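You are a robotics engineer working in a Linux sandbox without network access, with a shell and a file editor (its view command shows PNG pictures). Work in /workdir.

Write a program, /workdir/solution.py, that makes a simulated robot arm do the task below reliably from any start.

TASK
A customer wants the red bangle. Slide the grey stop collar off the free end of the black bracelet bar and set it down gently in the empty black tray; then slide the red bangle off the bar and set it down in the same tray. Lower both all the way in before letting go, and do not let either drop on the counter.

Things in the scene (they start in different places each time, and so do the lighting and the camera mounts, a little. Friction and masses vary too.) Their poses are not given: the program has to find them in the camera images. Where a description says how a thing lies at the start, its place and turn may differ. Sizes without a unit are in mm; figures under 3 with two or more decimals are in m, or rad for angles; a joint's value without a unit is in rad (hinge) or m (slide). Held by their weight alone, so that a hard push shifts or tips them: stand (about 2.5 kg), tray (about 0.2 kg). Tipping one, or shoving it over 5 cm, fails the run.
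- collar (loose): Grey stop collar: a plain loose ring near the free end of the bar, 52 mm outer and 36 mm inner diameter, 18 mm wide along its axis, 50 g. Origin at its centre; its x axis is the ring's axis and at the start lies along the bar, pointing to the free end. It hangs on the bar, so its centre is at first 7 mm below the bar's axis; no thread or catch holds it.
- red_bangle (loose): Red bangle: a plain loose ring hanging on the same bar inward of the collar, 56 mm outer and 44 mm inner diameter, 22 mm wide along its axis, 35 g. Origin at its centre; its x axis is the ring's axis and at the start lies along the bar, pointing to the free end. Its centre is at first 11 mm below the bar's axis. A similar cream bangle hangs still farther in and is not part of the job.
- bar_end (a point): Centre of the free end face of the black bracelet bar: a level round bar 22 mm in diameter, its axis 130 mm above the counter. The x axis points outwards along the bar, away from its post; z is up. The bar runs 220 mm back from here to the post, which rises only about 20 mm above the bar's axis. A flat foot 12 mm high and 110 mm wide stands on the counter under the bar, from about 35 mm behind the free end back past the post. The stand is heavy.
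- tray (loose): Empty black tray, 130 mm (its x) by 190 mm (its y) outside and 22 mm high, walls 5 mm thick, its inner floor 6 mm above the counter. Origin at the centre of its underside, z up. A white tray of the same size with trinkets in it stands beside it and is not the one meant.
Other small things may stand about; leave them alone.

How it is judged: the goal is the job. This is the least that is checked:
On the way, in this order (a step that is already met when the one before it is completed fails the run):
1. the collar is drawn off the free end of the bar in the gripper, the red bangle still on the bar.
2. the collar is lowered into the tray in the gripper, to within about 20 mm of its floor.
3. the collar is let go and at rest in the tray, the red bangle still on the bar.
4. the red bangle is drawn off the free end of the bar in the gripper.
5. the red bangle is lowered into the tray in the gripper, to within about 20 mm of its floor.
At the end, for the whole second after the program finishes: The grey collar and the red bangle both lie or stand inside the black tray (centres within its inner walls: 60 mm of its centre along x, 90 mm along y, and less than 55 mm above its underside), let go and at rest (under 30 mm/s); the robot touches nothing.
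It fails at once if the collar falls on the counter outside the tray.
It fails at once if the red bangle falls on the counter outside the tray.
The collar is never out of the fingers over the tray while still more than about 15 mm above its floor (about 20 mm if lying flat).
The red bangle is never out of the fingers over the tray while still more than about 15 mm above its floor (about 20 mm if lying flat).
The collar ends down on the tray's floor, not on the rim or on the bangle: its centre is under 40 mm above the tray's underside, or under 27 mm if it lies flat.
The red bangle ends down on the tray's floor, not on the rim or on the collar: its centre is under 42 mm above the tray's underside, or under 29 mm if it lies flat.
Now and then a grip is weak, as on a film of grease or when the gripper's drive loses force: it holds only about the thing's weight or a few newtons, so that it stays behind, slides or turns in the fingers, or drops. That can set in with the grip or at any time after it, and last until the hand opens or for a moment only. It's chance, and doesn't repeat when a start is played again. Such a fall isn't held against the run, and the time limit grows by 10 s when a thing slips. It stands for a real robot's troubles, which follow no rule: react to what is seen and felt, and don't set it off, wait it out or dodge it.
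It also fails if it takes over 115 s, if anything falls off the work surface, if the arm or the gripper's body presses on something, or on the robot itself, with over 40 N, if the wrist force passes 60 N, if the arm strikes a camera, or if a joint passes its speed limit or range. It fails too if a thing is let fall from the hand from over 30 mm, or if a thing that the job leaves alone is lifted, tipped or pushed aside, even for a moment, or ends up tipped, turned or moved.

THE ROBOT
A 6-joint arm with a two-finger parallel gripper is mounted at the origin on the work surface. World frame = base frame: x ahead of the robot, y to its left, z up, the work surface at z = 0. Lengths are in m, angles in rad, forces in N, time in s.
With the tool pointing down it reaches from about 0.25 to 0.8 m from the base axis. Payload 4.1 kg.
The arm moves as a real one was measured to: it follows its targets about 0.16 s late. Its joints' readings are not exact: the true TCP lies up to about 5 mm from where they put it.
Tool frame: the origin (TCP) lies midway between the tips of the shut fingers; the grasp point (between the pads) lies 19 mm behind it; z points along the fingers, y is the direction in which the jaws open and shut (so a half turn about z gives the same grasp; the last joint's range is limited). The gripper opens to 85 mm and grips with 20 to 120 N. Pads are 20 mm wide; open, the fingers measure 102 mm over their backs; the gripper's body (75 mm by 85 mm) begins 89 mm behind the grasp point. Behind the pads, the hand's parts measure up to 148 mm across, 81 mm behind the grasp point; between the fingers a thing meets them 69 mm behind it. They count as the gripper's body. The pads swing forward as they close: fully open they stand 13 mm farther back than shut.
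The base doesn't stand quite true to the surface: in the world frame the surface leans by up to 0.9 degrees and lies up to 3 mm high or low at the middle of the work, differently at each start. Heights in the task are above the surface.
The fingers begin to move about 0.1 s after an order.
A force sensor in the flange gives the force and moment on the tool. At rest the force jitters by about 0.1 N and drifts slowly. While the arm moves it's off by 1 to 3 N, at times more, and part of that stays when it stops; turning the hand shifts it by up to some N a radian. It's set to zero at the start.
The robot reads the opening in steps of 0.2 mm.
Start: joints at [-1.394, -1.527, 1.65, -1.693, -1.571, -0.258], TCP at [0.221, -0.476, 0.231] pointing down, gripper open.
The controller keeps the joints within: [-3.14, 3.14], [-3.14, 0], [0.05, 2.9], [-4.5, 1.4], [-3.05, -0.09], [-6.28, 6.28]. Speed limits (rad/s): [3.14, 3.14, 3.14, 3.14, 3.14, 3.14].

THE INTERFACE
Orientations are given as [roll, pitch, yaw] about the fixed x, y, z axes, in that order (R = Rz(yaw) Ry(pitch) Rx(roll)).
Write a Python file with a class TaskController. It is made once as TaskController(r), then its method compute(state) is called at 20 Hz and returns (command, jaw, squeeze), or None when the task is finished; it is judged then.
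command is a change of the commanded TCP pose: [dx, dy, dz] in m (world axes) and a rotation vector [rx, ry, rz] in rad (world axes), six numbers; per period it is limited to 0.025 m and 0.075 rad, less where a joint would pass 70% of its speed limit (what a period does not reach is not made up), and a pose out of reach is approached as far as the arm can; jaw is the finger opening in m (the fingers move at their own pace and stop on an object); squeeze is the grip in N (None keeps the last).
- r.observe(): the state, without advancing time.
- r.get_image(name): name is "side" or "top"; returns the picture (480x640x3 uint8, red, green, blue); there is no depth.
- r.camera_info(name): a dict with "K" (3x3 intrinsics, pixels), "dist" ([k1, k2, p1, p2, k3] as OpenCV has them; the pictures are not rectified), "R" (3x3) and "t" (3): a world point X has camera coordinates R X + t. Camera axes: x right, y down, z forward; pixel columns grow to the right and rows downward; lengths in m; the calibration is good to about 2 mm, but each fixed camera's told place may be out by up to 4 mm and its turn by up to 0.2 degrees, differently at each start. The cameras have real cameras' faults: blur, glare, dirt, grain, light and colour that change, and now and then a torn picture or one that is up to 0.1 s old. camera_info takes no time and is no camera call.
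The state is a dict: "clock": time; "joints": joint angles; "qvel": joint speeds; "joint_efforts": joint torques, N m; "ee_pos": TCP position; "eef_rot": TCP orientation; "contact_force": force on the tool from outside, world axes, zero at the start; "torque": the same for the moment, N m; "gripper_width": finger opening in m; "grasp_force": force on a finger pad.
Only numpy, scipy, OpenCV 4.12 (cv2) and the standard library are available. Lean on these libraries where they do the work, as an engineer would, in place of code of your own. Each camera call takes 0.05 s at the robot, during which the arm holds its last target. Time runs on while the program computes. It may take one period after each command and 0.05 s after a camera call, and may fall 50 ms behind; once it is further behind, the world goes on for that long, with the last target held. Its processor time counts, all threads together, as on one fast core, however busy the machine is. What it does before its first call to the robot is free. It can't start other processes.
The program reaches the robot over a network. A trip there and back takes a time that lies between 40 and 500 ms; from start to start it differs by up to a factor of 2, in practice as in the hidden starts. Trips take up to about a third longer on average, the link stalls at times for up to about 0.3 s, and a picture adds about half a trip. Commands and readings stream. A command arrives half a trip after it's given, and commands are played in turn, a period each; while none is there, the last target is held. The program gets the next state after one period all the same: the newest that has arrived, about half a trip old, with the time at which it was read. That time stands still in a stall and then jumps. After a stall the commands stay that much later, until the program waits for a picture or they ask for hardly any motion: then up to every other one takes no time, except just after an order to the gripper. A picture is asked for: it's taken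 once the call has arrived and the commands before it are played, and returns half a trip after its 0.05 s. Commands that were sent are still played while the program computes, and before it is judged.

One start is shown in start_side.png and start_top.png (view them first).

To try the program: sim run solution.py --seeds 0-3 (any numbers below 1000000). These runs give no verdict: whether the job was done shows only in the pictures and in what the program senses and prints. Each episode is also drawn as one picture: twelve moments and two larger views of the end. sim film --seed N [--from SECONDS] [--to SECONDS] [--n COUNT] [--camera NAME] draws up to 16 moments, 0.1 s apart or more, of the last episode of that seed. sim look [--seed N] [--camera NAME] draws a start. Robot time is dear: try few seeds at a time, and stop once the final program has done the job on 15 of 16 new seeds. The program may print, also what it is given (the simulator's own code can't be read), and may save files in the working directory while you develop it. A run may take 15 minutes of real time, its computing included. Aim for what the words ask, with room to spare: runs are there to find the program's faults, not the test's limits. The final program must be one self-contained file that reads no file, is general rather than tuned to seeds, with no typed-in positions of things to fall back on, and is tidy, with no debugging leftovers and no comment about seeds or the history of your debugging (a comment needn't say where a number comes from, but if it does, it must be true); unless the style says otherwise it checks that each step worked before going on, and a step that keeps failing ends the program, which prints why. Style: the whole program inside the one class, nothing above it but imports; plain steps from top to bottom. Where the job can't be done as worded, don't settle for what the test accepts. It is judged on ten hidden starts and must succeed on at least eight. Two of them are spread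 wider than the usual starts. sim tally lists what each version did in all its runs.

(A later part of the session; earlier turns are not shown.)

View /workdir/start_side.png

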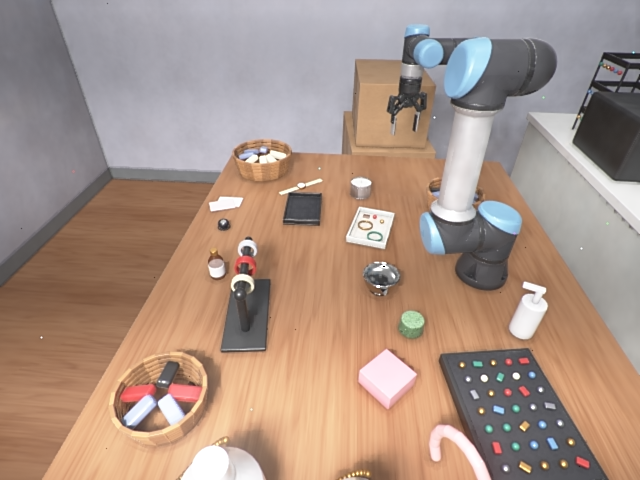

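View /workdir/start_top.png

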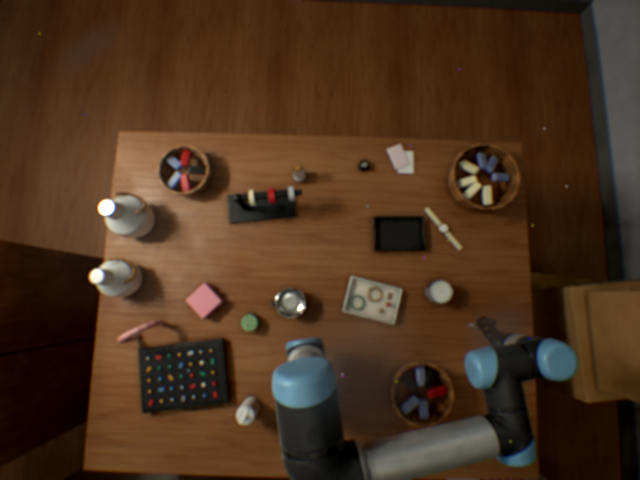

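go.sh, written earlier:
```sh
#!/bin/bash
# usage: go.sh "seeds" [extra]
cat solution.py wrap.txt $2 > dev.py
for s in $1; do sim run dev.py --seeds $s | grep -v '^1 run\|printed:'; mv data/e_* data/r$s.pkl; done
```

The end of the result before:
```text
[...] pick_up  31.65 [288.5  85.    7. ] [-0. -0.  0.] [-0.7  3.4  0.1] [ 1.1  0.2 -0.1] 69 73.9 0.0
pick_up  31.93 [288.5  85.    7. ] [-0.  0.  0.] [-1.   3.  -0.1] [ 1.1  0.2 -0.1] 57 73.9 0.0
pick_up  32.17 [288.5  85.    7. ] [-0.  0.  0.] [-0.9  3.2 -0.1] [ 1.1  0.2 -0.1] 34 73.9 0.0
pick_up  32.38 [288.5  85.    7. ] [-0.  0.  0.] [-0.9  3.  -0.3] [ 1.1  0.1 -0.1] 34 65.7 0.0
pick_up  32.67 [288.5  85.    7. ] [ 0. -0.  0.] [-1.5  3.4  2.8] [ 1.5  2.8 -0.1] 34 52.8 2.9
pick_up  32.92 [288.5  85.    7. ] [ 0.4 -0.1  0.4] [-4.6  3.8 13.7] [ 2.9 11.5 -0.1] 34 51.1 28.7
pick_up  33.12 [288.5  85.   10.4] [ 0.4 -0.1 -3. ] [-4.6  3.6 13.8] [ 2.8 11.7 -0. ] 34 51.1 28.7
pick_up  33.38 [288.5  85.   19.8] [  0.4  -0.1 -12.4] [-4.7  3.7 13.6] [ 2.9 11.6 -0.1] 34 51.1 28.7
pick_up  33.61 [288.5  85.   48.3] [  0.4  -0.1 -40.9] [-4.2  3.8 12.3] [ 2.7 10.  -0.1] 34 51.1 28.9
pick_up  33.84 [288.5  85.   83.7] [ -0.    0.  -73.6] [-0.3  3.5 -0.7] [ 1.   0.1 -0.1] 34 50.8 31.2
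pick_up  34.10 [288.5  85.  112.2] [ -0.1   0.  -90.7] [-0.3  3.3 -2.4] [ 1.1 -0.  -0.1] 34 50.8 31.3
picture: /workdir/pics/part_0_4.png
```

```bash
cd /workdir; python3 - <<'E'
s=open('solution.py').read()
s=s.replace('''        yield from self.let_go(self.JAW_OPEN) if depth > 0.01 else self.wait(0)
''','')
open('solution.py','w').write(s)
E
cat > flat.txt <<'E'
    flat=0
    def set_down(s,ring):
        if ring==FLAT and not s.flat:
            s.flat=1; ax=s.heading(s.stand[2]); sg=np.sign(np.cos(s.pose[3]-s.stand[2]))
            p=s.pose.copy(); p[:2]=s.stand[:2]+ax[:2]*0.05; p[4]=sg*0.95
            yield from s.move(p,.2); p=p.copy(); p[2]=.05; yield from s.move(p,.1); p=p.copy(); p[:2]=s.stand[:2]+ax[:2]*OUT; yield from s.move(p,.1); yield from s.settle()
            yield from s.let_go(.075); raise s.Retry('FORCED FLAT')
        yield from super().set_down(ring)
E
(cat flat.txt drop.txt; echo "RING='bangle';DEPTH=0.07;FLAT='collar';OUT=0.02") > d2.txt; ./go.sh 8 d2.txt
(cat flat.txt drop.txt; echo "RING='collar';DEPTH=0.038;FLAT='bangle';OUT=0.0") > d3.txt; ./go.sh 5 d3.txt
```

```text
seed 8: ran (98.02 s, 3.57 s of it while the program computed)
  peaks (forces smoothed over 0.04 s; joint_speed as a share of its limit): {'wrist_N': 23.91, 'joint_speed': 0.48}
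      stand True [456.1 162.9 281.7] [ 20. 121. 182.] tray [ 650. -182.   93.]
      10.4 grip_on_bar peakF 9.8 w 50.6 g 30
      11.6 draw_off peakF 4.4 w 50.6 g 31
    collar: FORCED FLAT
      16.0 set_down peakF 6.3 w 74.8 g 0
      lying collar 0.75 [461. 123.   9.] [0. 0. 1.]
      hanging [0.098 0.081]
      stand True [456.  162.7 281.6] [121. 182.] tray [ 650. -182.   93.]
      19.6 withdraw peakF 6.2 w 75.0 g 0
      feel True dz 0.9 at [461. 120.  13. -90.  15.]
      FORCED DROP
    collar: it is not between the fingers
      37.0 pick_up peakF 21.2 w 35.7 g 0
      lying collar 0.7 [459. 112.   9.] [0. 0. 1.]
      hanging [0.093 0.081]
      stand True [456.  162.6 281.6] [122. 182.] tray [ 650. -182.   93.]
      40.2 withdraw peakF 4.9 w 34.0 g 0
      feel True dz 0.9 at [ 457.  109.   13. -120.   15.]
      57.7 pick_up peakF 25.3 w 49.1 g 31
      feel True dz 1.7 at [ 652. -228.   27.  -87.   15.]
      67.1 set_down peakF 11.6 w 65.9 g 0
      lying collar 0.93 [ 648. -224.   15.] [0. 0. 1.]
      stand True [456.  162.6 281.6] [122. 182.] tray [ 650. -182.   93.]
    collar: in the tray
      70.2 withdraw peakF 5.2 w 67.0 g 0
      78.0 grip_on_bar peakF 6.5 w 54.8 g 32
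      80.8 draw_off peakF 2.9 w 54.8 g 32
      feel True dz -0.0 at [ 648. -148.   34.  -87.    0.]
      91.0 set_down peakF 9.9 w 71.7 g 0
      lying bangle 0.9 [ 644. -148.   34.] [-0.34  0.94  0.  ]
    bangle: in the tray
      lying collar 0.81 [ 649. -225.   15.] [0. 0. 1.]
    Done
      94.4 withdraw peakF 4.6 w 72.8 g 0
seed 8 drawn, picture: /workdir/pics/film_18_8.png
seed 5: ran (123.18 s, 3.45 s of it while the program computed)
  peaks (forces smoothed over 0.04 s; joint_speed as a share of its limit): {'wrist_N': 37.01, 'joint_speed': 0.49}
      stand True [462.7  83.8 262.7] [ 39. 123. 178.] tray [ 520. -280.   84.]
      12.2 grip_on_bar peakF 7.2 w 50.8 g 30
      FORCED DROP
      13.7 draw_off peakF 6.4 w 41.3 g 0
    collar: it is not between the fingers
      13.7 set_down peakF 2.5 w 34.6 g 0
      lying collar 0.23 [ 220. -554.   26.] [-0.98  0.17  0.  ]
      hanging [0.994 0.036]
      stand True [462.8  83.8 262.7] [ 38. 123. 177.] tray [ 520. -280.   84.]
      17.3 withdraw peakF 3.6 w 34.0 g 0
      25.6 grip_on_bar peakF 7.0 w 50.6 g 31
      27.2 draw_off peakF 3.3 w 49.1 g 32
      feel True dz -3.6 at [ 515. -325.   28.  -96.    0.]
      42.6 set_down peakF 9.1 w 65.0 g 0
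      lying collar 0.96 [ 507. -318.   32.] [0. 1. 0.]
      stand True [460.6  84.1 262.1] [123. 178.] tray [ 520. -280.   84.]
    collar: in the tray
      45.5 withdraw peakF 5.5 w 67.0 g 0
      54.3 grip_on_bar peakF 10.5 w 54.6 g 1
    bangle: the grip is weak, so it was left on the bar
      55.8 draw_off peakF 40.2 w 84.8 g 0
      lying bangle 0.31 [495. 115.  28.] [1. 0. 0.]
      hanging [0.998 0.123]
      stand True [460.7  84.1 262.2] [123. 177.] tray [ 520. -280.   84.]
      59.8 withdraw peakF 4.1 w 85.0 g 0
      68.7 grip_on_bar peakF 5.4 w 53.5 g 32
      71.7 draw_off peakF 5.2 w 53.5 g 32
    bangle: FORCED FLAT
      76.6 set_down peakF 10.0 w 74.6 g 0
      lying bangle 0.81 [457.  65.  11.] [0. 0. 1.]
      hanging [0.    0.004]
      80.4 withdraw peakF 9.9 w 75.0 g 0
      feel True dz 1.2 at [ 452.   62.   14. -150.   30.]
      101.5 pick_up peakF 25.4 w 53.7 g 31
      feel True dz -2.0 at [ 524. -245.   24.  -96.   30.]
      115.2 set_down peakF 13.1 w 71.7 g 0
      lying bangle 0.87 [ 521. -228.   30.] [0.47 0.17 0.87]
    bangle: in the tray
      lying collar 0.95 [ 507. -318.   32.] [0. 1. 0.]
    Done
      118.2 withdraw peakF 7.0 w 71.7 g 0
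seed 5 drawn, picture: /workdir/pics/film_19_5.png
```

```bash
cd /workdir; python3 show.py data/r5.pkl 1 grip_on_bar draw_off | awk '{t=substr($0,index($0,$2)); } $2>51.5 && $2<56' | cut -c1-130;  python3 show.py data/r5.pkl 3 pick_up set_down | awk '$2>96.5 && $2<101.5 || $2>112.5' | cut -c1-130; python3 - <<'E'
import pickle,cv2,numpy as np
T=[]
for f in(8,5):
  P=pickle.load(open(f'data/r{f}.pkl','rb'))[1];R=[]
  for t,p in P[-6:]:
    R.append(cv2.resize(np.vstack([p['side'][180:340,230:390],p['top'][160:320,250:410]])[...,::-1],None,fx=2,fy=2,interpolation=cv2.INTER_CUBIC))
  R+=[R[0]*0]*(6-len(R));T.append(np.hstack(R))
cv2.imwrite('pics/z.png',np.vstack(T))
E
```

View /workdir/pics/z.png

```text
grip_on_bar 51.54 [477.4 205.9 100. ] [ 0.2  0.  65.5] [2.  0.6 0.8] [ 0.3 -1.7 -0.4] 85 85.0 0.0
grip_on_bar 51.59 [477.4 205.9 100. ] [ 0.2  0.  61. ] [2.2 0.3 1.3] [ 0.3 -1.8 -0.4] 85 85.0 0.0
grip_on_bar 51.64 [477.4 205.9 100. ] [ 0.2  0.  55.3] [2.8 0.6 2.2] [ 0.2 -1.9 -0.6] 85 85.0 0.0
grip_on_bar 51.67 [477.4 205.9 100. ] [ 0.2  0.  52.2] [2.8 0.1 1.9] [ 0.1 -2.  -0.6] 85 85.0 0.0
grip_on_bar 51.72 [477.4 205.9 100. ] [ 0.3  0.  45.6] [ 2.1 -0.   0.7] [ 0.1 -1.7 -0.6] 85 85.0 0.0
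grip_on_bar 51.77 [477.4 205.9 100. ] [ 0.2  0.  38.6] [2.8 1.  0.2] [ 0.5 -1.9 -0.3] 85 85.0 0.0
grip_on_bar 51.82 [477.4 205.9 100. ] [ 0.2  0.  31.6] [ 1.6 -0.3 -1. ] [ 0.3 -1.8 -0.4] 85 85.0 0.0
grip_on_bar 51.88 [477.4 205.9 100. ] [ 0.2  0.  22.5] [ 2.6 -0.  -0.4] [ 0.1 -1.6 -0.5] 85 85.0 0.0
grip_on_bar 51.93 [477.4 205.9 100. ] [ 0.1  0.  16.4] [ 1.9  0.3 -0.1] [ 0.2 -1.9 -0.5] 85 85.0 0.0
grip_on_bar 51.98 [477.4 205.9 100. ] [ 0.  -0.  11.1] [ 2.2  0.4 -0.5] [ 0.2 -1.7 -0.4] 85 85.0 0.0
grip_on_bar 52.03 [477.4 205.9 100. ] [-0.  -0.   6.8] [ 2.6  0.5 -0.1] [ 0.2 -1.6 -0.4] 85 85.0 0.0
grip_on_bar 52.08 [477.4 205.9 100. ] [-0.1 -0.   3.9] [ 2.2 -0.4  0.1] [-0.  -1.7 -0.5] 85 85.0 0.0
grip_on_bar 52.13 [477.4 205.9 100. ] [-0.1 -0.   2.2] [1.9 0.2 0.3] [ 0.1 -1.7 -0.4] 85 85.0 0.0
grip_on_bar 52.18 [477.4 205.9 100. ] [-0.1 -0.   1.2] [ 2.4 -0.  -0.1] [ 0.2 -1.6 -0.5] 85 85.0 0.0
grip_on_bar 52.23 [477.4 205.9 100. ] [-0.1 -0.   0.6] [ 2.4 -0.3  0.2] [ 0.  -1.7 -0.5] 85 85.0 0.0
grip_on_bar 52.28 [477.4 205.9 100. ] [-0.  -0.   0.3] [ 2.3 -0.4 -0. ] [ 0.1 -1.7 -0.5] 85 85.0 0.0
grip_on_bar 52.33 [477.4 205.9 100. ] [-0.  -0.   0.2] [ 2.6 -0.3  0. ] [-0.1 -1.7 -0.6] 82 85.0 0.0
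grip_on_bar 52.38 [477.4 205.9 100. ] [-0.  -0.   0.1] [ 2.5 -0.2  0.2] [-0.1 -1.7 -0.5] 79 85.0 0.0
grip_on_bar 52.43 [477.4 205.9 100. ] [-0.  -0.   0.1] [ 2.5 -0.3  0.2] [-0.1 -1.8 -0.5] 76 85.0 0.0
grip_on_bar 52.45 [477.4 205.9 100. ] [-0. -0.  0.] [ 2.3 -0.3  0.1] [ 0.  -1.8 -0.6] 73 85.0 0.0
grip_on_bar 52.45 [477.4 205.9 100. ] [-0. -0.  0.] [ 2.3 -0.3  0.1] [ 0.  -1.8 -0.6] 70 85.0 0.0
grip_on_bar 52.45 [477.4 205.9 100. ] [-0. -0.  0.] [ 2.3 -0.3  0.1] [ 0.  -1.8 -0.6] 67 85.0 0.0
grip_on_bar 52.48 [477.4 205.9 100. ] [-0. -0.  0.] [ 2.7 -0.1  0.2] [-0.  -1.7 -0.5] 64 85.0 0.0
grip_on_bar 52.53 [477.4 205.9 100. ] [-0.  0.  0.] [ 2.4 -0.5 -0. ] [ 0.  -1.6 -0.6] 61 85.0 0.0
grip_on_bar 52.58 [477.4 205.9 100. ] [-0.  0.  0.] [ 2.2 -0.1  0.2] [-0.  -1.7 -0.6] 58 85.0 0.0
grip_on_bar 52.63 [477.4 205.9 100. ] [-0. -0.  0.] [ 2.3 -0.4  0.1] [-0.1 -1.7 -0.6] 55 85.0 0.0
grip_on_bar 52.81 [477.4 205.9 100. ] [-0.  0.  0.] [ 2.1 -0.3  0.3] [-0.  -1.7 -0.6] 52 85.0 0.0
grip_on_bar 52.88 [477.4 205.9 100. ] [-0.  0.  0.] [ 2.7 -0.3  0.2] [-0.1 -1.6 -0.6] 38 85.0 0.0
grip_on_bar 52.92 [477.4 205.9 100. ] [-0.  0.  0.] [ 2.2 -0.6  0.2] [ 0.  -1.6 -0.6] 38 85.0 0.0
grip_on_bar 52.98 [477.4 205.9 100. ] [-0.  0.  0.] [ 2.5 -0.5 -0. ] [-0.1 -1.6 -0.6] 38 82.1 0.0
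grip_on_bar 53.02 [477.4 205.9 100. ] [-0.  0.  0.] [ 2.4 -0.5 -0. ] [ 0.  -1.6 -0.6] 38 79.3 0.0
grip_on_bar 53.08 [477.4 205.9 100. ] [-0. -0. -0.] [ 2.4 -0.5  0.3] [-0.1 -1.7 -0.7] 38 76.1 0.0
grip_on_bar 53.12 [477.4 205.9 100. ] [-0.  0.  0.] [ 2.3 -0.4  0.1] [ 0.  -1.6 -0.6] 38 73.3 0.0
grip_on_bar 53.17 [477.4 205.9 100. ] [-0.  0.  0.] [ 2.4 -0.5  0.1] [-0.1 -1.7 -0.5] 38 70.2 0.0
grip_on_bar 53.23 [477.4 205.9 100. ] [-0.  0.  0.] [ 2.5 -0.7  0.3] [-0.  -1.8 -0.6] 38 67.3 0.0
grip_on_bar 53.25 [477.4 205.9 100. ] [0. 0. 0.] [ 2.4 -0.5 -0. ] [-0.1 -1.7 -0.6] 38 64.8 0.0
grip_on_bar 53.30 [477.4 205.9 100. ] [-0.  0.  0.] [ 2.6 -0.5  0.1] [ 0.1 -1.7 -0.5] 38 61.9 0.0
grip_on_bar 53.35 [477.4 205.9 100. ] [0. 0. 0.] [ 2.7 -0.5  0.2] [-0.  -1.7 -0.5] 38 58.8 0.0
grip_on_bar 53.40 [477.4 205.9 100. ] [0. 0. 0.] [ 1.1 -1.  10.4] [-1.5  2.3 -0.7] 38 56.2 13.7
grip_on_bar 53.42 [477.4 205.9 100. ] [0.2 0.  0.3] [ 1.8 -0.4  5.4] [-0.8  0.1 -0.6] 38 55.5 21.6
grip_on_bar 53.47 [477.4 205.9 100. ] [0.4 0.  0.4] [ 3.  -0.6  4.5] [-0.4 -3.6 -0.5] 38 55.1 30.7
grip_on_bar 53.52 [477.4 205.9 100. ] [0.4 0.  0.4] [ 3.1 -0.6  5. ] [-0.2 -3.5 -0.6] 38 55.1 30.8
grip_on_bar 53.57 [477.4 205.9 100. ] [0.3 0.  0.4] [ 2.8 -0.4  1. ] [-0.3 -2.7 -0.6] 38 53.9 13.0
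grip_on_bar 53.62 [477.4 205.9 100. ] [0.2 0.  0.2] [ 2.8 -0.4  3. ] [-0.1 -3.  -0.5] 38 53.5 26.0
grip_on_bar 53.71 [477.4 205.9 100. ] [ 0. -0.  0.] [ 2.7 -0.3  0.1] [-0.1 -2.5 -0.6] 38 54.6 1.4
grip_on_bar 53.76 [477.4 205.9 100.2] [ 0.   0.  -0.2] [ 2.7 -0.4  0.5] [-0.  -2.4 -0.7] 38 54.6 1.0
grip_on_bar 53.81 [477.5 205.9 100.9] [-0.   0.  -0.8] [ 2.7 -0.2  0.5] [-0.1 -2.3 -0.6] 38 54.6 1.0
grip_on_bar 53.87 [477.5 205.9 101.8] [-0.   0.  -1.8] [ 2.7 -0.4  0.5] [-0.1 -2.4 -0.6] 38 54.6 0.9
grip_on_bar 53.92 [477.5 205.9 103. ] [-0.1  0.  -3. ] [ 2.7 -0.3  0.7] [ 0.  -2.4 -0.6] 38 54.6 0.9
grip_on_bar 53.97 [477.6 205.9 104.3] [-0.1  0.  -4.3] [ 2.7 -0.2  0.6] [-0.  -2.4 -0.6] 38 54.6 0.9
grip_on_bar 54.00 [477.6 205.9 105.7] [-0.2  0.  -5.7] [ 2.6 -0.5  0.5] [-0.1 -2.5 -0.7] 38 54.6 0.9
grip_on_bar 54.00 [477.7 205.9 107. ] [-0.2  0.  -7. ] [ 2.6 -0.5  0.5] [-0.1 -2.5 -0.7] 38 54.6 0.9
grip_on_bar 54.00 [477.7 205.8 108.2] [-0.3  0.  -8.1] [ 2.6 -0.5  0.5] [-0.1 -2.5 -0.7] 38 54.6 0.9
grip_on_bar 54.00 [477.8 205.8 109.1] [-0.3  0.  -9.1] [ 2.6 -0.5  0.5] [-0.1 -2.5 -0.7] 38 54.6 0.9
grip_on_bar 54.00 [477.8 205.8 109.8] [-0.3  0.  -9.7] [ 2.6 -0.5  0.5] [-0.1 -2.5 -0.7] 38 54.6 0.9
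grip_on_bar 54.27 [477.8 205.8 110. ] [ -0.4   0.  -10. ] [ 2.5 -0.6  0.4] [ 0.  -2.3 -0.6] 38 54.6 0.9
draw_off 54.33 [477.8 205.8 109.7] [-0.4  0.1 -9.7] [ 2.5 -0.4  0.9] [ 0.  -2.4 -0.7] 38 54.6 0.9
draw_off 54.38 [477.8 205.8 109. ] [-0.4  0.1 -8.9] [ 2.5 -0.6  0.3] [ 0.  -2.1 -0.6] 38 54.6 0.9
draw_off 54.41 [477.8 205.8 107.8] [-0.4  0.  -7.8] [ 2.6 -0.6  0.6] [ 0.1 -2.1 -0.6] 38 54.6 0.9
draw_off 54.46 [477.8 205.8 106.5] [-0.4  0.1 -6.3] [ 2.5 -0.5  0.7] [-0.1 -2.  -0.6] 38 54.6 0.9
draw_off 54.51 [477.8 205.8 105. ] [-0.4  0.1 -4.8] [ 2.6 -0.4  0.5] [-0.1 -2.  -0.6] 38 54.6 0.9
draw_off 54.56 [477.8 205.8 103.5] [-0.4  0.  -3.3] [ 2.5 -0.3  0.3] [ 0.1 -2.1 -0.6] 38 54.6 0.9
draw_off 54.59 [477.8 205.8 102.2] [-0.4  0.  -1.8] [ 2.8 -0.5 -0. ] [-0.  -1.9 -0.6] 38 54.6 0.9
draw_off 54.59 [477.8 205.8 101. ] [-0.4  0.  -0.7] [ 2.8 -0.5 -0. ] [-0.  -1.9 -0.6] 38 54.6 0.9
draw_off 54.63 [477.8 205.8 100.3] [-0.4  0.   0.4] [ 2.5 -0.6 -0.1] [ 0.  -1.8 -0.5] 38 54.6 0.9
draw_off 54.68 [477.8 205.8 100. ] [-0.4  0.   1.3] [ 2.4 -0.5 -0.2] [-0.  -1.8 -0.6] 38 54.6 0.9
draw_off 54.73 [477.8 205.8 100. ] [-0.3  0.   2.2] [ 2.5 -0.5 -0.2] [-0.2 -1.7 -0.6] 85 54.6 0.9
draw_off 54.78 [477.8 205.8 100. ] [-0.3  0.   3.2] [ 2.6 -0.3 -0. ] [ 0.2 -1.8 -0.5] 85 54.6 0.8
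draw_off 54.84 [477.8 205.8 100. ] [-0.1  0.   4.7] [3.1 0.9 2.2] [ 1.4 -2.5 -0.5] 85 52.8 36.9
draw_off 54.84 [477.8 205.8 100. ] [-0.1  0.   4.7] [3.1 0.9 2.2] [ 1.4 -2.5 -0.5] 85 52.8 36.9
draw_off 54.99 [477.8 205.8 100. ] [-0.1  0.   8. ] [ 2.5  0.1 -0.1] [ 0.3 -1.6 -0.3] 85 52.8 36.8
draw_off 55.04 [477.8 205.8 100. ] [-0.   0.   8.8] [ 2.7  0.2 -0.2] [ 0.  -1.5 -0.5] 85 52.8 36.8
draw_off 55.09 [477.8 205.8 100. ] [0.  0.  9.3] [ 2.5 -0.1 -0.3] [ 0.  -1.5 -0.6] 85 52.8 36.8
draw_off 55.14 [477.8 205.8 100. ] [0.1 0.  9.3] [ 2.6 -0.3 -0.4] [-0.1 -1.5 -0.5] 85 52.8 36.8
draw_off 55.18 [477.8 205.8 100. ] [0.  0.  9.1] [ 2.7 -0.3 -0.4] [ 0.  -1.6 -0.6] 85 52.8 36.8
draw_off 55.18 [477.8 205.8 100. ] [0.  0.  9.1] [ 2.7 -0.3 -0.4] [ 0.  -1.6 -0.6] 85 52.8 36.8
draw_off 55.23 [477.8 205.8 100. ] [0.  0.  8.4] [ 2.9  0.2 -0.8] [-0.1 -1.8 -0.6] 85 52.8 36.8
draw_off 55.28 [477.8 205.8 100. ] [0.  0.  7.4] [ 2.4 -0.5 -0.9] [ 0.1 -1.6 -0.4] 85 52.8 36.8
draw_off 55.33 [477.8 205.8 100. ] [0.  0.  6.2] [ 2.9 -0.2 -0.6] [ 0.2 -1.8 -0.5] 85 52.8 36.8
draw_off 55.46 [477.8 205.8 100. ] [0.9 0.  3.9] [ 4.8 -0.9 18.2] [-3.1 -7.1 -0.4] 85 52.8 38.7
draw_off 55.51 [477.8 205.8 100. ] [1.5 0.  3.6] [ 0.5 -2.3 31.3] [-6.5  4.5 -0.7] 85 52.8 39.9
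draw_off 55.56 [477.8 205.8 100. ] [1.7 0.1 3.4] [-4.  -3.4 39.9] [-9.  16.1 -0.8] 85 52.8 40.7
draw_off 55.62 [477.8 205.8 100. ] [1.5 0.2 2.7] [ 1.8 -0.9  0.2] [-0.4 -0.9 -0.4] 85 56.4 0.0
draw_off 55.67 [477.8 205.8 100. ] [0.2 0.  0.9] [ 2.1 -0.3 -0.1] [ 0.1 -1.3 -0.6] 85 63.7 0.0
draw_off 55.72 [477.8 205.8 100. ] [-0.  -0.   0.3] [2.6 0.  0.3] [ 0.2 -1.6 -0.5] 85 71.3 0.0
draw_off 55.78 [477.8 205.8 100. ] [-0.   0.   0.1] [2.5 0.1 0.2] [ 0.2 -1.5 -0.6] 85 81.3 0.0
pick_up  96.51 [460.7  67.2  -1.2] [-0.   0.   1.4] [ 1.4 -4.8  1. ] [-6.2  6.  -2.7] 78 77.9 0.0
pick_up  96.61 [460.7  67.2  -1.4] [-0.   0.   1.3] [ 1.2 -4.6  1. ] [-6.3  6.1 -2.8] 78 77.9 0.0
pick_up  96.82 [460.7  67.2  -1.7] [-0.   0.   1.3] [ 1.4 -5.3  0.9] [-6.2  6.1 -2.8] 78 77.9 0.0
pick_up  96.94 [460.7  67.2  -1.9] [-0.   0.   1.3] [ 1.1 -5.   0.9] [-6.2  6.3 -2.8] 78 77.9 0.0
pick_up  97.09 [460.7  67.2  -2.1] [-0.   0.   1.2] [ 1.4 -4.9  1.1] [-6.2  6.1 -2.8] 78 77.9 0.0
pick_up  97.23 [460.7  67.2  -2.4] [-0.   0.   1.2] [ 1.3 -4.7  1.4] [-6.2  5.9 -2.7] 78 77.9 0.0
pick_up  97.42 [460.7  67.2  -2.6] [-0.   0.   1.2] [ 1.2 -4.8  1.5] [-5.8  5.8 -2.7] 78 77.9 0.1
pick_up  97.57 [460.7  67.2  -2.8] [0.  0.  1.1] [ 0.8 -4.8  3.1] [-4.5  5.5 -2.2] 78 77.9 0.9
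pick_up  97.72 [460.7  67.2  -2.9] [0.1 0.  1.1] [-0.5 -4.8  5.2] [-2.9  6.5 -1.3] 78 77.9 1.9
pick_up  97.88 [460.7  67.2  -2.9] [0.2 0.  1. ] [-2.8 -5.6  8.5] [-0.6  8.2  0.3] 78 77.9 3.6
pick_up  98.03 [460.7  67.2  -2.9] [0.2 0.1 0.8] [-4.9 -5.9 12.2] [ 1.7 10.4  1.8] 78 77.9 5.4
pick_up  98.03 [460.7  67.2  -2.4] [0.2 0.1 0.3] [-4.9 -5.9 12.2] [ 1.7 10.4  1.8] 78 77.9 5.4
pick_up  98.33 [460.7  67.2  -1.2] [ 0.3  0.1 -1.1] [-10.3  -7.3  20.1] [ 6.1 15.9  5.5] 78 77.9 9.3
pick_up  98.47 [460.7  67.2   2.6] [ 0.4  0.1 -5. ] [-11.1  -7.2  21.1] [ 6.8 17.1  6.1] 78 77.9 10.0
pick_up  98.60 [460.7  67.2   4.9] [ 0.4  0.1 -7.2] [-11.1  -7.5  21.2] [ 6.9 17.1  6.3] 78 77.9 10.1
pick_up  98.77 [460.7  67.2   4.9] [ 0.4  0.1 -7.2] [-11.1  -7.2  21.1] [ 6.7 17.   6.1] 73 77.9 9.9
pick_up  98.91 [460.7  67.2   4.9] [ 0.3  0.1 -7.1] [-6.8 -6.5 14.7] [ 3.2 13.4  3.6] 66 77.9 6.6
pick_up  99.06 [460.7  67.2   4.9] [ 0.1  0.  -6.5] [ 0.3 -5.2  2.5] [-5.2  6.8 -2. ] 59 77.9 0.7
pick_up  99.20 [460.7  67.2   4.9] [-0.   0.  -4.1] [ 1.3 -4.9  0.8] [-6.3  6.5 -2.8] 52 77.9 0.0
pick_up  99.36 [460.7  67.2   4.9] [ 0. -0. -1.] [ 1.3 -5.   1.1] [-6.2  6.  -2.8] 38 77.9 0.0
pick_up  99.44 [460.7  67.2   4.9] [ 0.  -0.  -0.4] [ 1.4 -5.   1.2] [-6.3  5.9 -2.9] 38 74.4 0.0
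pick_up  99.58 [460.7  67.2   4.9] [ 0.   0.  -0.1] [ 1.7 -5.1  1. ] [-6.3  6.2 -2.9] 38 68.6 0.0
pick_up  99.83 [460.7  67.2   4.9] [-0.  0.  0.] [ 0.1 -5.4  3.8] [-5.   4.5 -2.5] 38 56.2 3.2
pick_up  99.97 [460.7  67.2   4.9] [ 0.5 -0.   0.5] [ 0.5 -5.2  7.8] [-0.7 -0.7 -2.5] 38 53.9 30.5
pick_up 100.05 [460.7  67.2   4.9] [ 0.5 -0.   0.5] [ 0.8 -5.1  7.6] [-0.6 -0.9 -2.5] 38 53.9 30.5
pick_up 100.20 [460.7  67.2   8.2] [ 0.5 -0.  -2.8] [ 0.9 -5.1  7.8] [-0.7 -0.8 -2.6] 38 53.9 30.5
pick_up 100.42 [459.7  66.6  10.9] [ 1.5  0.6 -5.5] [ 0.9 -4.9  7.8] [-0.8 -0.8 -2.5] 38 53.9 30.5
pick_up 100.57 [454.9  63.8  20.4] [  6.2   3.3 -15. ] [ 0.8 -4.9  7.8] [-0.7 -0.8 -2.5] 38 53.9 30.5
pick_up 100.73 [447.4  59.5  35.4] [ 13.8   7.6 -30. ] [ 0.7 -4.8  7.9] [-0.8 -0.8 -2.6] 38 53.9 30.5
pick_up 100.88 [438.4  54.3  53.4] [ 22.6  12.8 -47.9] [ 2.  -5.   3.1] [-4.4  2.3 -3.3] 38 53.7 31.1
pick_up 101.01 [429.2  49.   71.8] [ 31.4  18.2 -64.9] [ 1.5 -5.3  0.1] [-6.5  6.7 -3.1] 38 53.7 31.5
pick_up 101.15 [421.1  44.3  88.1] [ 39.   22.5 -78.5] [ 1.3 -5.   0.1] [-6.4  6.8 -2.8] 38 53.7 31.5
pick_up 101.29 [415.3  41.   99.7] [ 41.8  24.2 -84. ] [ 2.2 -4.9 -0.2] [-6.4  6.6 -2.8] 38 53.7 31.5
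pick_up 101.40 [413.1  39.7 104.1] [ 40.   23.  -80.1] [ 0.5 -4.9  0.8] [-6.5  7.  -2.8] 38 53.7 31.5
set_down101.55 [415.3  33.1 103.8] [ 30.1  25.1 -64.2] [ 1.5 -4.8  0.2] [-6.5  6.7 -2.8] 38 53.7 31.5
set_down101.64 [421.6  14.9 102.8] [ 18.6  40.1 -52.5] [ 1.4 -4.3  0.5] [-6.4  6.8 -2.8] 38 53.7 31.5
set_down101.86 [431.  -12.5 101.4] [ -2.9  60.4 -26.7] [ 1.4 -4.1 -0.2] [-6.6  6.9 -2.8] 38 53.7 31.5
set_down101.98 [442.6 -46.8  99.6] [-20.8  91.1 -12.3] [ 0.8 -5.   0.6] [-6.4  6.8 -2.7] 38 53.7 31.5
set_down102.13 [455.7 -85.5  97.6] [-39.5 126.7   0.8] [ 1.3 -5.5  1.1] [-6.6  6.8 -3.1] 38 53.7 31.5
set_down102.28 [ 469.3 -126.4   95.5] [-55.4 165.6   7.5] [ 1.1 -4.   1.3] [-5.7  6.8 -2.3] 38 53.7 31.5
set_down102.46 [ 482.8 -167.    93.4] [-66.  196.2  10. ] [ 1.5 -4.   1.6] [-5.7  6.9 -2. ] 38 53.7 31.5
set_down102.68 [ 495.3 -204.8   91.5] [-67.2 201.6  10.5] [ 1.1 -3.9  0.9] [-6.6  6.  -2.4] 38 53.7 31.5
set_down102.80 [ 506.  -237.5   89.8] [-69.6 210.2  11.1] [ 1.4 -4.9  1.1] [-7.3  5.6 -2.7] 38 53.7 31.5
set_down102.95 [ 514.1 -262.6   88.6] [-65.4 199.2  10.8] [ 0.9 -2.7  0.4] [-8.   5.  -2.5] 38 53.7 31.5
set_down103.13 [ 519.  -277.4   87.8] [-53.9 165.3   9.3] [ 1.7 -4.4  0.6] [-8.9  3.8 -2.9] 38 53.7 31.5
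set_down103.27 [ 519.9 -280.5   87.6] [-42.9 132.2   7.5] [ 0.3 -4.8  1. ] [-9.4  3.  -2.6] 38 53.7 31.5
set_down103.38 [ 519.9 -280.5   87.6] [-32.9 101.5   5.9] [ 0.2 -5.3  1. ] [-10.2   2.1  -3. ] 38 53.7 31.5
set_down103.53 [ 519.9 -280.5   87.6] [-21.1  65.4   3.9] [ 1.9 -4.9  1. ] [-10.4   1.4  -2.7] 38 53.7 31.5
set_down103.73 [ 519.9 -280.5   87.6] [-8.7 27.   1.6] [ 1.6 -5.4  0.9] [-11.    0.2  -3. ] 38 53.7 31.5
set_down103.89 [ 519.9 -280.5   87.6] [-2.6  8.2  0.4] [ 2.6 -5.2 -0.3] [-11.4  -0.3  -3. ] 38 53.7 31.5
set_down104.00 [ 520.  -280.2   87.1] [-0.8  2.1  0.6] [ 2.  -5.6  0.4] [-11.1  -0.2  -2.9] 38 53.7 31.5
set_down104.19 [ 520.4 -276.    79.8] [-0.6 -4.3  7.8] [ 1.4 -4.5  0.6] [-10.3  -0.1  -2.4] 38 53.7 31.5
set_down104.32 [ 521.2 -268.5   66.7] [ -1.3 -12.   20.9] [ 1.5 -4.6  0.7] [-10.3  -0.   -2.4] 38 53.7 31.5
set_down104.46 [ 522.1 -259.6   51.3] [ -2.2 -20.8  36.3] [ 1.3 -4.6  0.6] [-10.3   0.   -2.3] 38 53.7 31.5
set_down104.64 [ 523.  -251.4   37. ] [ -3.  -28.8  50.2] [ 1.9 -5.   1. ] [-10.4  -0.1  -2.5] 38 53.7 31.5
set_down104.77 [ 523.6 -245.9   27.4] [ -3.5 -32.7  57. ] [ 1.9 -5.2  0.5] [-10.2  -0.3  -2.6] 38 53.7 31.5
set_down104.92 [ 523.7 -244.7   25.3] [ -3.  -29.4  51. ] [ 2.  -5.2  1.9] [-10.4  -0.5  -2.8] 38 53.7 31.5
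set_down105.08 [ 523.7 -244.7   25.3] [ -2.2 -21.8  37.8] [ 2.1 -3.7  0. ] [-10.3  -0.4  -2.8] 38 53.7 31.5
set_down105.18 [ 523.7 -244.7   25.3] [ -1.6 -15.6  27. ] [ 2.1 -5.2  1. ] [-10.5  -0.3  -3. ] 38 53.7 31.5
set_down105.33 [ 523.7 -244.7   25.3] [-0.9 -8.1 14.2] [ 0.3 -4.7  0.4] [-10.3  -0.3  -2.7] 38 53.7 31.5
set_down105.47 [ 523.7 -244.7   25.3] [-0.4 -3.2  5.5] [ 2.1 -5.4  0.4] [-10.4  -0.3  -2.9] 38 53.7 31.5
set_down105.67 [ 523.7 -244.7   25.3] [-0.1 -0.3  0.6] [ 2.1 -4.9  0.4] [-10.3  -0.4  -2.8] 38 53.7 31.5
set_down105.82 [ 523.7 -244.7   25.3] [-0.  -0.   0.1] [ 1.6 -4.9  0.9] [-10.3  -0.3  -2.8] 38 53.7 31.5
set_down105.95 [ 523.8 -244.2   24.5] [-0.1 -0.5  0.8] [ 2.  -5.1  1.3] [-10.3  -0.4  -2.6] 38 53.7 31.5
set_down106.13 [ 523.8 -243.5   23.3] [-0.1 -1.1  2. ] [ 2.  -4.9  0.8] [-10.2  -0.4  -2.7] 38 53.7 31.5
set_down106.27 [ 523.9 -243.    22.3] [-0.2 -1.7  2.9] [ 1.9 -5.   1.2] [-10.3  -0.3  -2.8] 38 53.7 31.5
set_down106.41 [ 523.9 -243.    22.3] [-0.2 -1.7  2.9] [ 1.7 -5.2  1.3] [-10.2  -0.4  -2.7] 38 53.7 31.5
set_down106.59 [ 523.9 -242.7   21.9] [-0.2 -1.6  2.9] [ 1.9 -4.9  1.1] [-10.2  -0.4  -2.8] 38 53.7 31.5
set_down106.71 [ 524.  -242.3   21.2] [-0.2 -1.6  2.7] [ 1.7 -4.9  1. ] [-10.3  -0.2  -2.8] 38 53.7 31.5
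set_down106.86 [ 524.  -241.8   20.3] [-0.2 -1.5  2.6] [ 2.  -4.9  0.5] [-10.4  -0.4  -2.8] 38 53.7 31.5
set_down106.88 [ 524.  -241.8   20.2] [-0.2 -1.5  2.6] [ 2.1 -5.1  0.8] [-10.4  -0.3  -2.8] 38 53.7 31.5
set_down107.03 [ 524.  -241.6   19.9] [-0.2 -1.5  2.6] [ 2.2 -5.2  0.9] [-10.5  -0.3  -2.7] 38 53.7 31.5
set_down107.32 [ 524.1 -241.2   19.3] [-0.2 -1.4  2.4] [ 1.9 -5.   0.7] [-10.4  -0.3  -2.9] 38 53.7 31.5
set_down107.48 [ 524.1 -240.7   18.3] [-0.2 -1.3  2.3] [ 2.  -5.1  0.8] [-10.4  -0.4  -2.8] 38 53.7 31.5
set_down107.63 [ 524.2 -240.5   18. ] [-0.2 -1.3  2.3] [ 1.7 -5.2  0.7] [-10.5  -0.3  -2.8] 38 53.7 31.5
set_down107.72 [ 524.2 -240.4   17.8] [-0.2 -1.3  2.3] [ 1.6 -5.3  0.5] [-10.4  -0.3  -2.7] 38 53.7 31.5
set_down107.90 [ 524.2 -240.3   17.5] [-0.1 -1.3  2.2] [ 1.8 -5.1  0.5] [-10.5  -0.3  -2.7] 38 53.7 31.5
set_down108.07 [ 524.2 -239.8   16.8] [-0.1 -1.2  2.1] [ 1.6 -5.   0.6] [-10.5  -0.3  -2.9] 38 53.7 31.5
set_down108.22 [ 524.3 -239.5   16.3] [-0.1 -1.2  2. ] [ 1.7 -4.8  0.6] [-10.6  -0.2  -2.7] 38 53.7 31.5
set_down108.34 [ 524.3 -239.4   16. ] [-0.1 -1.1  2. ] [ 1.8 -4.9  0.5] [-10.5  -0.1  -2.8] 38 53.7 31.5
set_down108.53 [ 524.3 -239.3   15.8] [-0.1 -1.1  2. ] [ 1.8 -4.8  0.4] [-10.5  -0.1  -2.7] 38 53.7 31.5
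set_down108.60 [ 524.3 -239.2   15.7] [-0.1 -1.1  1.9] [ 1.6 -4.9  0.2] [-10.4  -0.2  -2.8] 38 53.7 31.5
set_down108.77 [ 524.3 -239.    15.3] [-0.1 -1.   1.7] [ 1.9 -4.7  0.5] [-10.4  -0.2  -2.8] 38 53.7 31.5
set_down108.98 [ 524.4 -238.5   14.5] [-0.1 -1.   1.7] [ 1.6 -4.7  0.5] [-10.5  -0.3  -2.8] 38 53.7 31.5
set_down109.12 [ 524.4 -238.4   14.3] [-0.1 -1.   1.7] [ 1.9 -5.   0.6] [-10.5  -0.2  -2.8] 38 53.7 31.5
set_down109.25 [ 524.4 -238.3   14.1] [-0.1 -1.   1.7] [ 2.  -5.1  0.7] [-10.5  -0.3  -2.8] 38 53.7 31.5
set_down109.42 [ 524.4 -238.1   13.8] [-0.1 -1.   1.6] [ 1.8 -5.4  0.7] [-10.5  -0.3  -2.9] 38 53.7 31.5
set_down109.58 [ 524.4 -237.7   13.2] [-0.1 -0.9  1.6] [ 1.7 -5.4  0.8] [-10.6  -0.3  -3. ] 38 53.7 31.5
set_down109.70 [ 524.5 -237.6   12.9] [-0.1 -0.9  1.5] [ 1.8 -5.1  0.7] [-10.5  -0.2  -2.8] 38 53.7 31.5
set_down109.78 [ 524.5 -237.5   12.8] [-0.1 -0.9  1.5] [ 1.8 -5.3  0.9] [-10.5  -0.2  -2.8] 38 53.7 31.5
set_down109.88 [ 524.5 -237.5   12.7] [-0.1 -0.8  1.5] [ 2.  -5.4  0.6] [-10.5  -0.2  -2.9] 38 53.7 31.5
set_down110.17 [ 524.5 -237.1   12. ] [-0.1 -0.8  1.4] [ 1.9 -5.2  0.8] [-10.4  -0.4  -2.9] 38 53.7 31.5
set_down110.27 [ 524.5 -237.    11.8] [-0.1 -0.8  1.3] [ 2.  -5.1  0.8] [-10.4  -0.4  -2.9] 38 53.7 31.5
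set_down110.44 [ 524.5 -236.8   11.5] [-0.1 -0.7  1.3] [ 1.9 -5.1  0.9] [-10.5  -0.2  -2.8] 38 53.7 31.5
set_down110.63 [ 524.5 -236.7   11.4] [-0.1 -0.7  1.3] [ 1.8 -5.2  0.8] [-10.5  -0.1  -2.8] 38 53.7 31.5
set_down110.76 [ 524.6 -236.6   11.2] [-0.1 -0.7  1.3] [ 1.5 -5.1  0.8] [-10.4  -0.1  -2.6] 38 53.7 31.5
set_down110.90 [ 524.6 -236.4   10.9] [-0.1 -0.7  1.2] [ 1.6 -5.   1. ] [-10.4  -0.3  -2.7] 38 53.7 31.5
set_down111.08 [ 524.6 -236.2   10.5] [-0.1 -0.7  1.2] [ 1.5 -5.   0.5] [-10.4  -0.2  -2.7] 38 53.7 31.5
set_down111.22 [ 524.6 -236.1   10.3] [-0.1 -0.6  1.1] [ 1.5 -5.2  0.6] [-10.5  -0.2  -2.7] 38 53.7 31.5
set_down111.34 [ 524.6 -236.    10.2] [-0.1 -0.6  1.1] [ 1.8 -4.9  0.7] [-10.5  -0.3  -2.8] 38 53.7 31.5
set_down111.48 [ 524.6 -235.9   10. ] [-0.1 -0.6  1.1] [ 1.6 -5.   0.8] [-10.5  -0.2  -2.8] 38 53.7 31.5
set_down111.67 [ 524.7 -235.7    9.6] [-0.1 -0.5  1. ] [ 1.6 -5.5  0.8] [-10.5  -0.1  -3. ] 38 53.7 31.5
set_down111.82 [ 524.7 -235.7    9.4] [-0.1 -0.4  1. ] [ 1.7 -5.   0.8] [-10.4  -0.1  -2.5] 38 53.7 31.5
set_down111.97 [ 524.7 -235.7    9.3] [-0.1 -0.3  1. ] [ 1.7 -4.8  0.8] [-10.5  -0.2  -2.6] 38 53.7 31.5
set_down112.12 [ 524.7 -235.7    9.1] [-0.  -0.2  1. ] [ 1.4 -5.3  0.7] [-10.4  -0.   -2.6] 38 53.7 31.5
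set_down112.21 [ 524.7 -235.7    9. ] [-0.  -0.2  0.9] [ 1.5 -5.3  0.8] [-10.5  -0.1  -2.7] 38 53.7 31.5
set_down112.43 [ 524.7 -235.7    8.6] [-0.   0.   0.9] [ 1.3 -5.2  0.8] [-10.5  -0.1  -2.6] 38 53.7 31.5
set_down112.55 [ 524.7 -235.7    8.5] [-0.   0.   0.9] [ 1.4 -5.2  0.9] [-10.5  -0.2  -2.7] 38 53.7 31.5
set_down112.70 [ 524.7 -235.7    8.3] [-0.   0.   0.9] [ 1.6 -5.   0.8] [-10.3  -0.1  -2.6] 38 53.7 31.5
set_down112.88 [ 524.7 -235.7    8.2] [-0.   0.   0.9] [ 1.6 -5.2  0.8] [-10.3  -0.2  -2.7] 38 53.7 31.5
set_down113.03 [ 524.7 -235.7    7.9] [-0.   0.   0.9] [ 1.7 -5.1  1. ] [-10.4  -0.2  -2.7] 38 53.7 31.5
set_down113.12 [ 524.7 -235.7    7.7] [-0.   0.   0.9] [ 1.6 -4.9  1. ] [-10.3  -0.2  -2.7] 38 53.7 31.5
set_down113.28 [ 524.7 -235.7    7.6] [-0.   0.   0.9] [ 1.4 -4.8  0.8] [-10.3  -0.2  -2.5] 38 53.7 31.5
set_down113.48 [ 524.7 -235.7    7.4] [-0.   0.   0.9] [ 1.7 -4.9  1.1] [-10.3  -0.2  -2.5] 38 53.7 31.5
set_down113.58 [ 524.7 -235.7    7.3] [-0.   0.   0.9] [ 1.7 -5.   1.2] [-10.2  -0.2  -2.5] 38 53.7 31.5
set_down113.72 [ 524.7 -235.7    7.1] [0.  0.  0.9] [ 0.8 -4.9  3.2] [-7.  -0.1 -2.1] 38 53.7 31.6
set_down113.88 [ 524.7 -235.7    7. ] [ 0.1 -0.   0.9] [ 0.4 -4.8  4.8] [-3.9  0.4 -1.2] 38 53.7 31.7
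set_down114.07 [ 524.7 -235.7    7. ] [ 0.1 -0.   0.8] [ 0.1 -4.8  6.4] [-1.5  0.7 -0.8] 38 53.7 31.8
set_down114.09 [ 524.7 -235.7    7.1] [ 0.1 -0.   0.7] [-0.  -4.7  6.9] [-0.9  0.9 -0.7] 38 53.7 31.8
set_down114.24 [ 524.7 -235.7    7.7] [ 0.2 -0.   0.1] [-0.4 -4.5  8.8] [2.4 1.3 0.1] 38 53.7 32.0
set_down114.52 [ 524.7 -235.7    7.7] [ 0.3 -0.1  0.1] [-1.  -4.6 12.1] [7.6 2.2 1.2] 72 53.7 32.1
set_down114.68 [ 524.7 -235.7    7.7] [ 0.3 -0.1  0.1] [-1.2 -4.3 12.3] [7.9 2.2 1.3] 72 53.7 32.1
set_down114.83 [ 524.7 -235.7    7.7] [ 0.3 -0.1  0.1] [-0.7 -4.5 10.6] [5.4 1.3 0.5] 72 53.7 32.1
set_down114.87 [ 524.7 -235.7    7.7] [ 0.3 -0.1  0.1] [-0.1 -4.5  9.7] [ 3.4  0.6 -0.1] 72 53.7 32.0
set_down115.02 [ 524.7 -235.7    7.7] [ 0.2 -0.1  0.2] [ 1.5 -5.   1.3] [-9.6 -0.5 -2.7] 72 55.3 13.5
```

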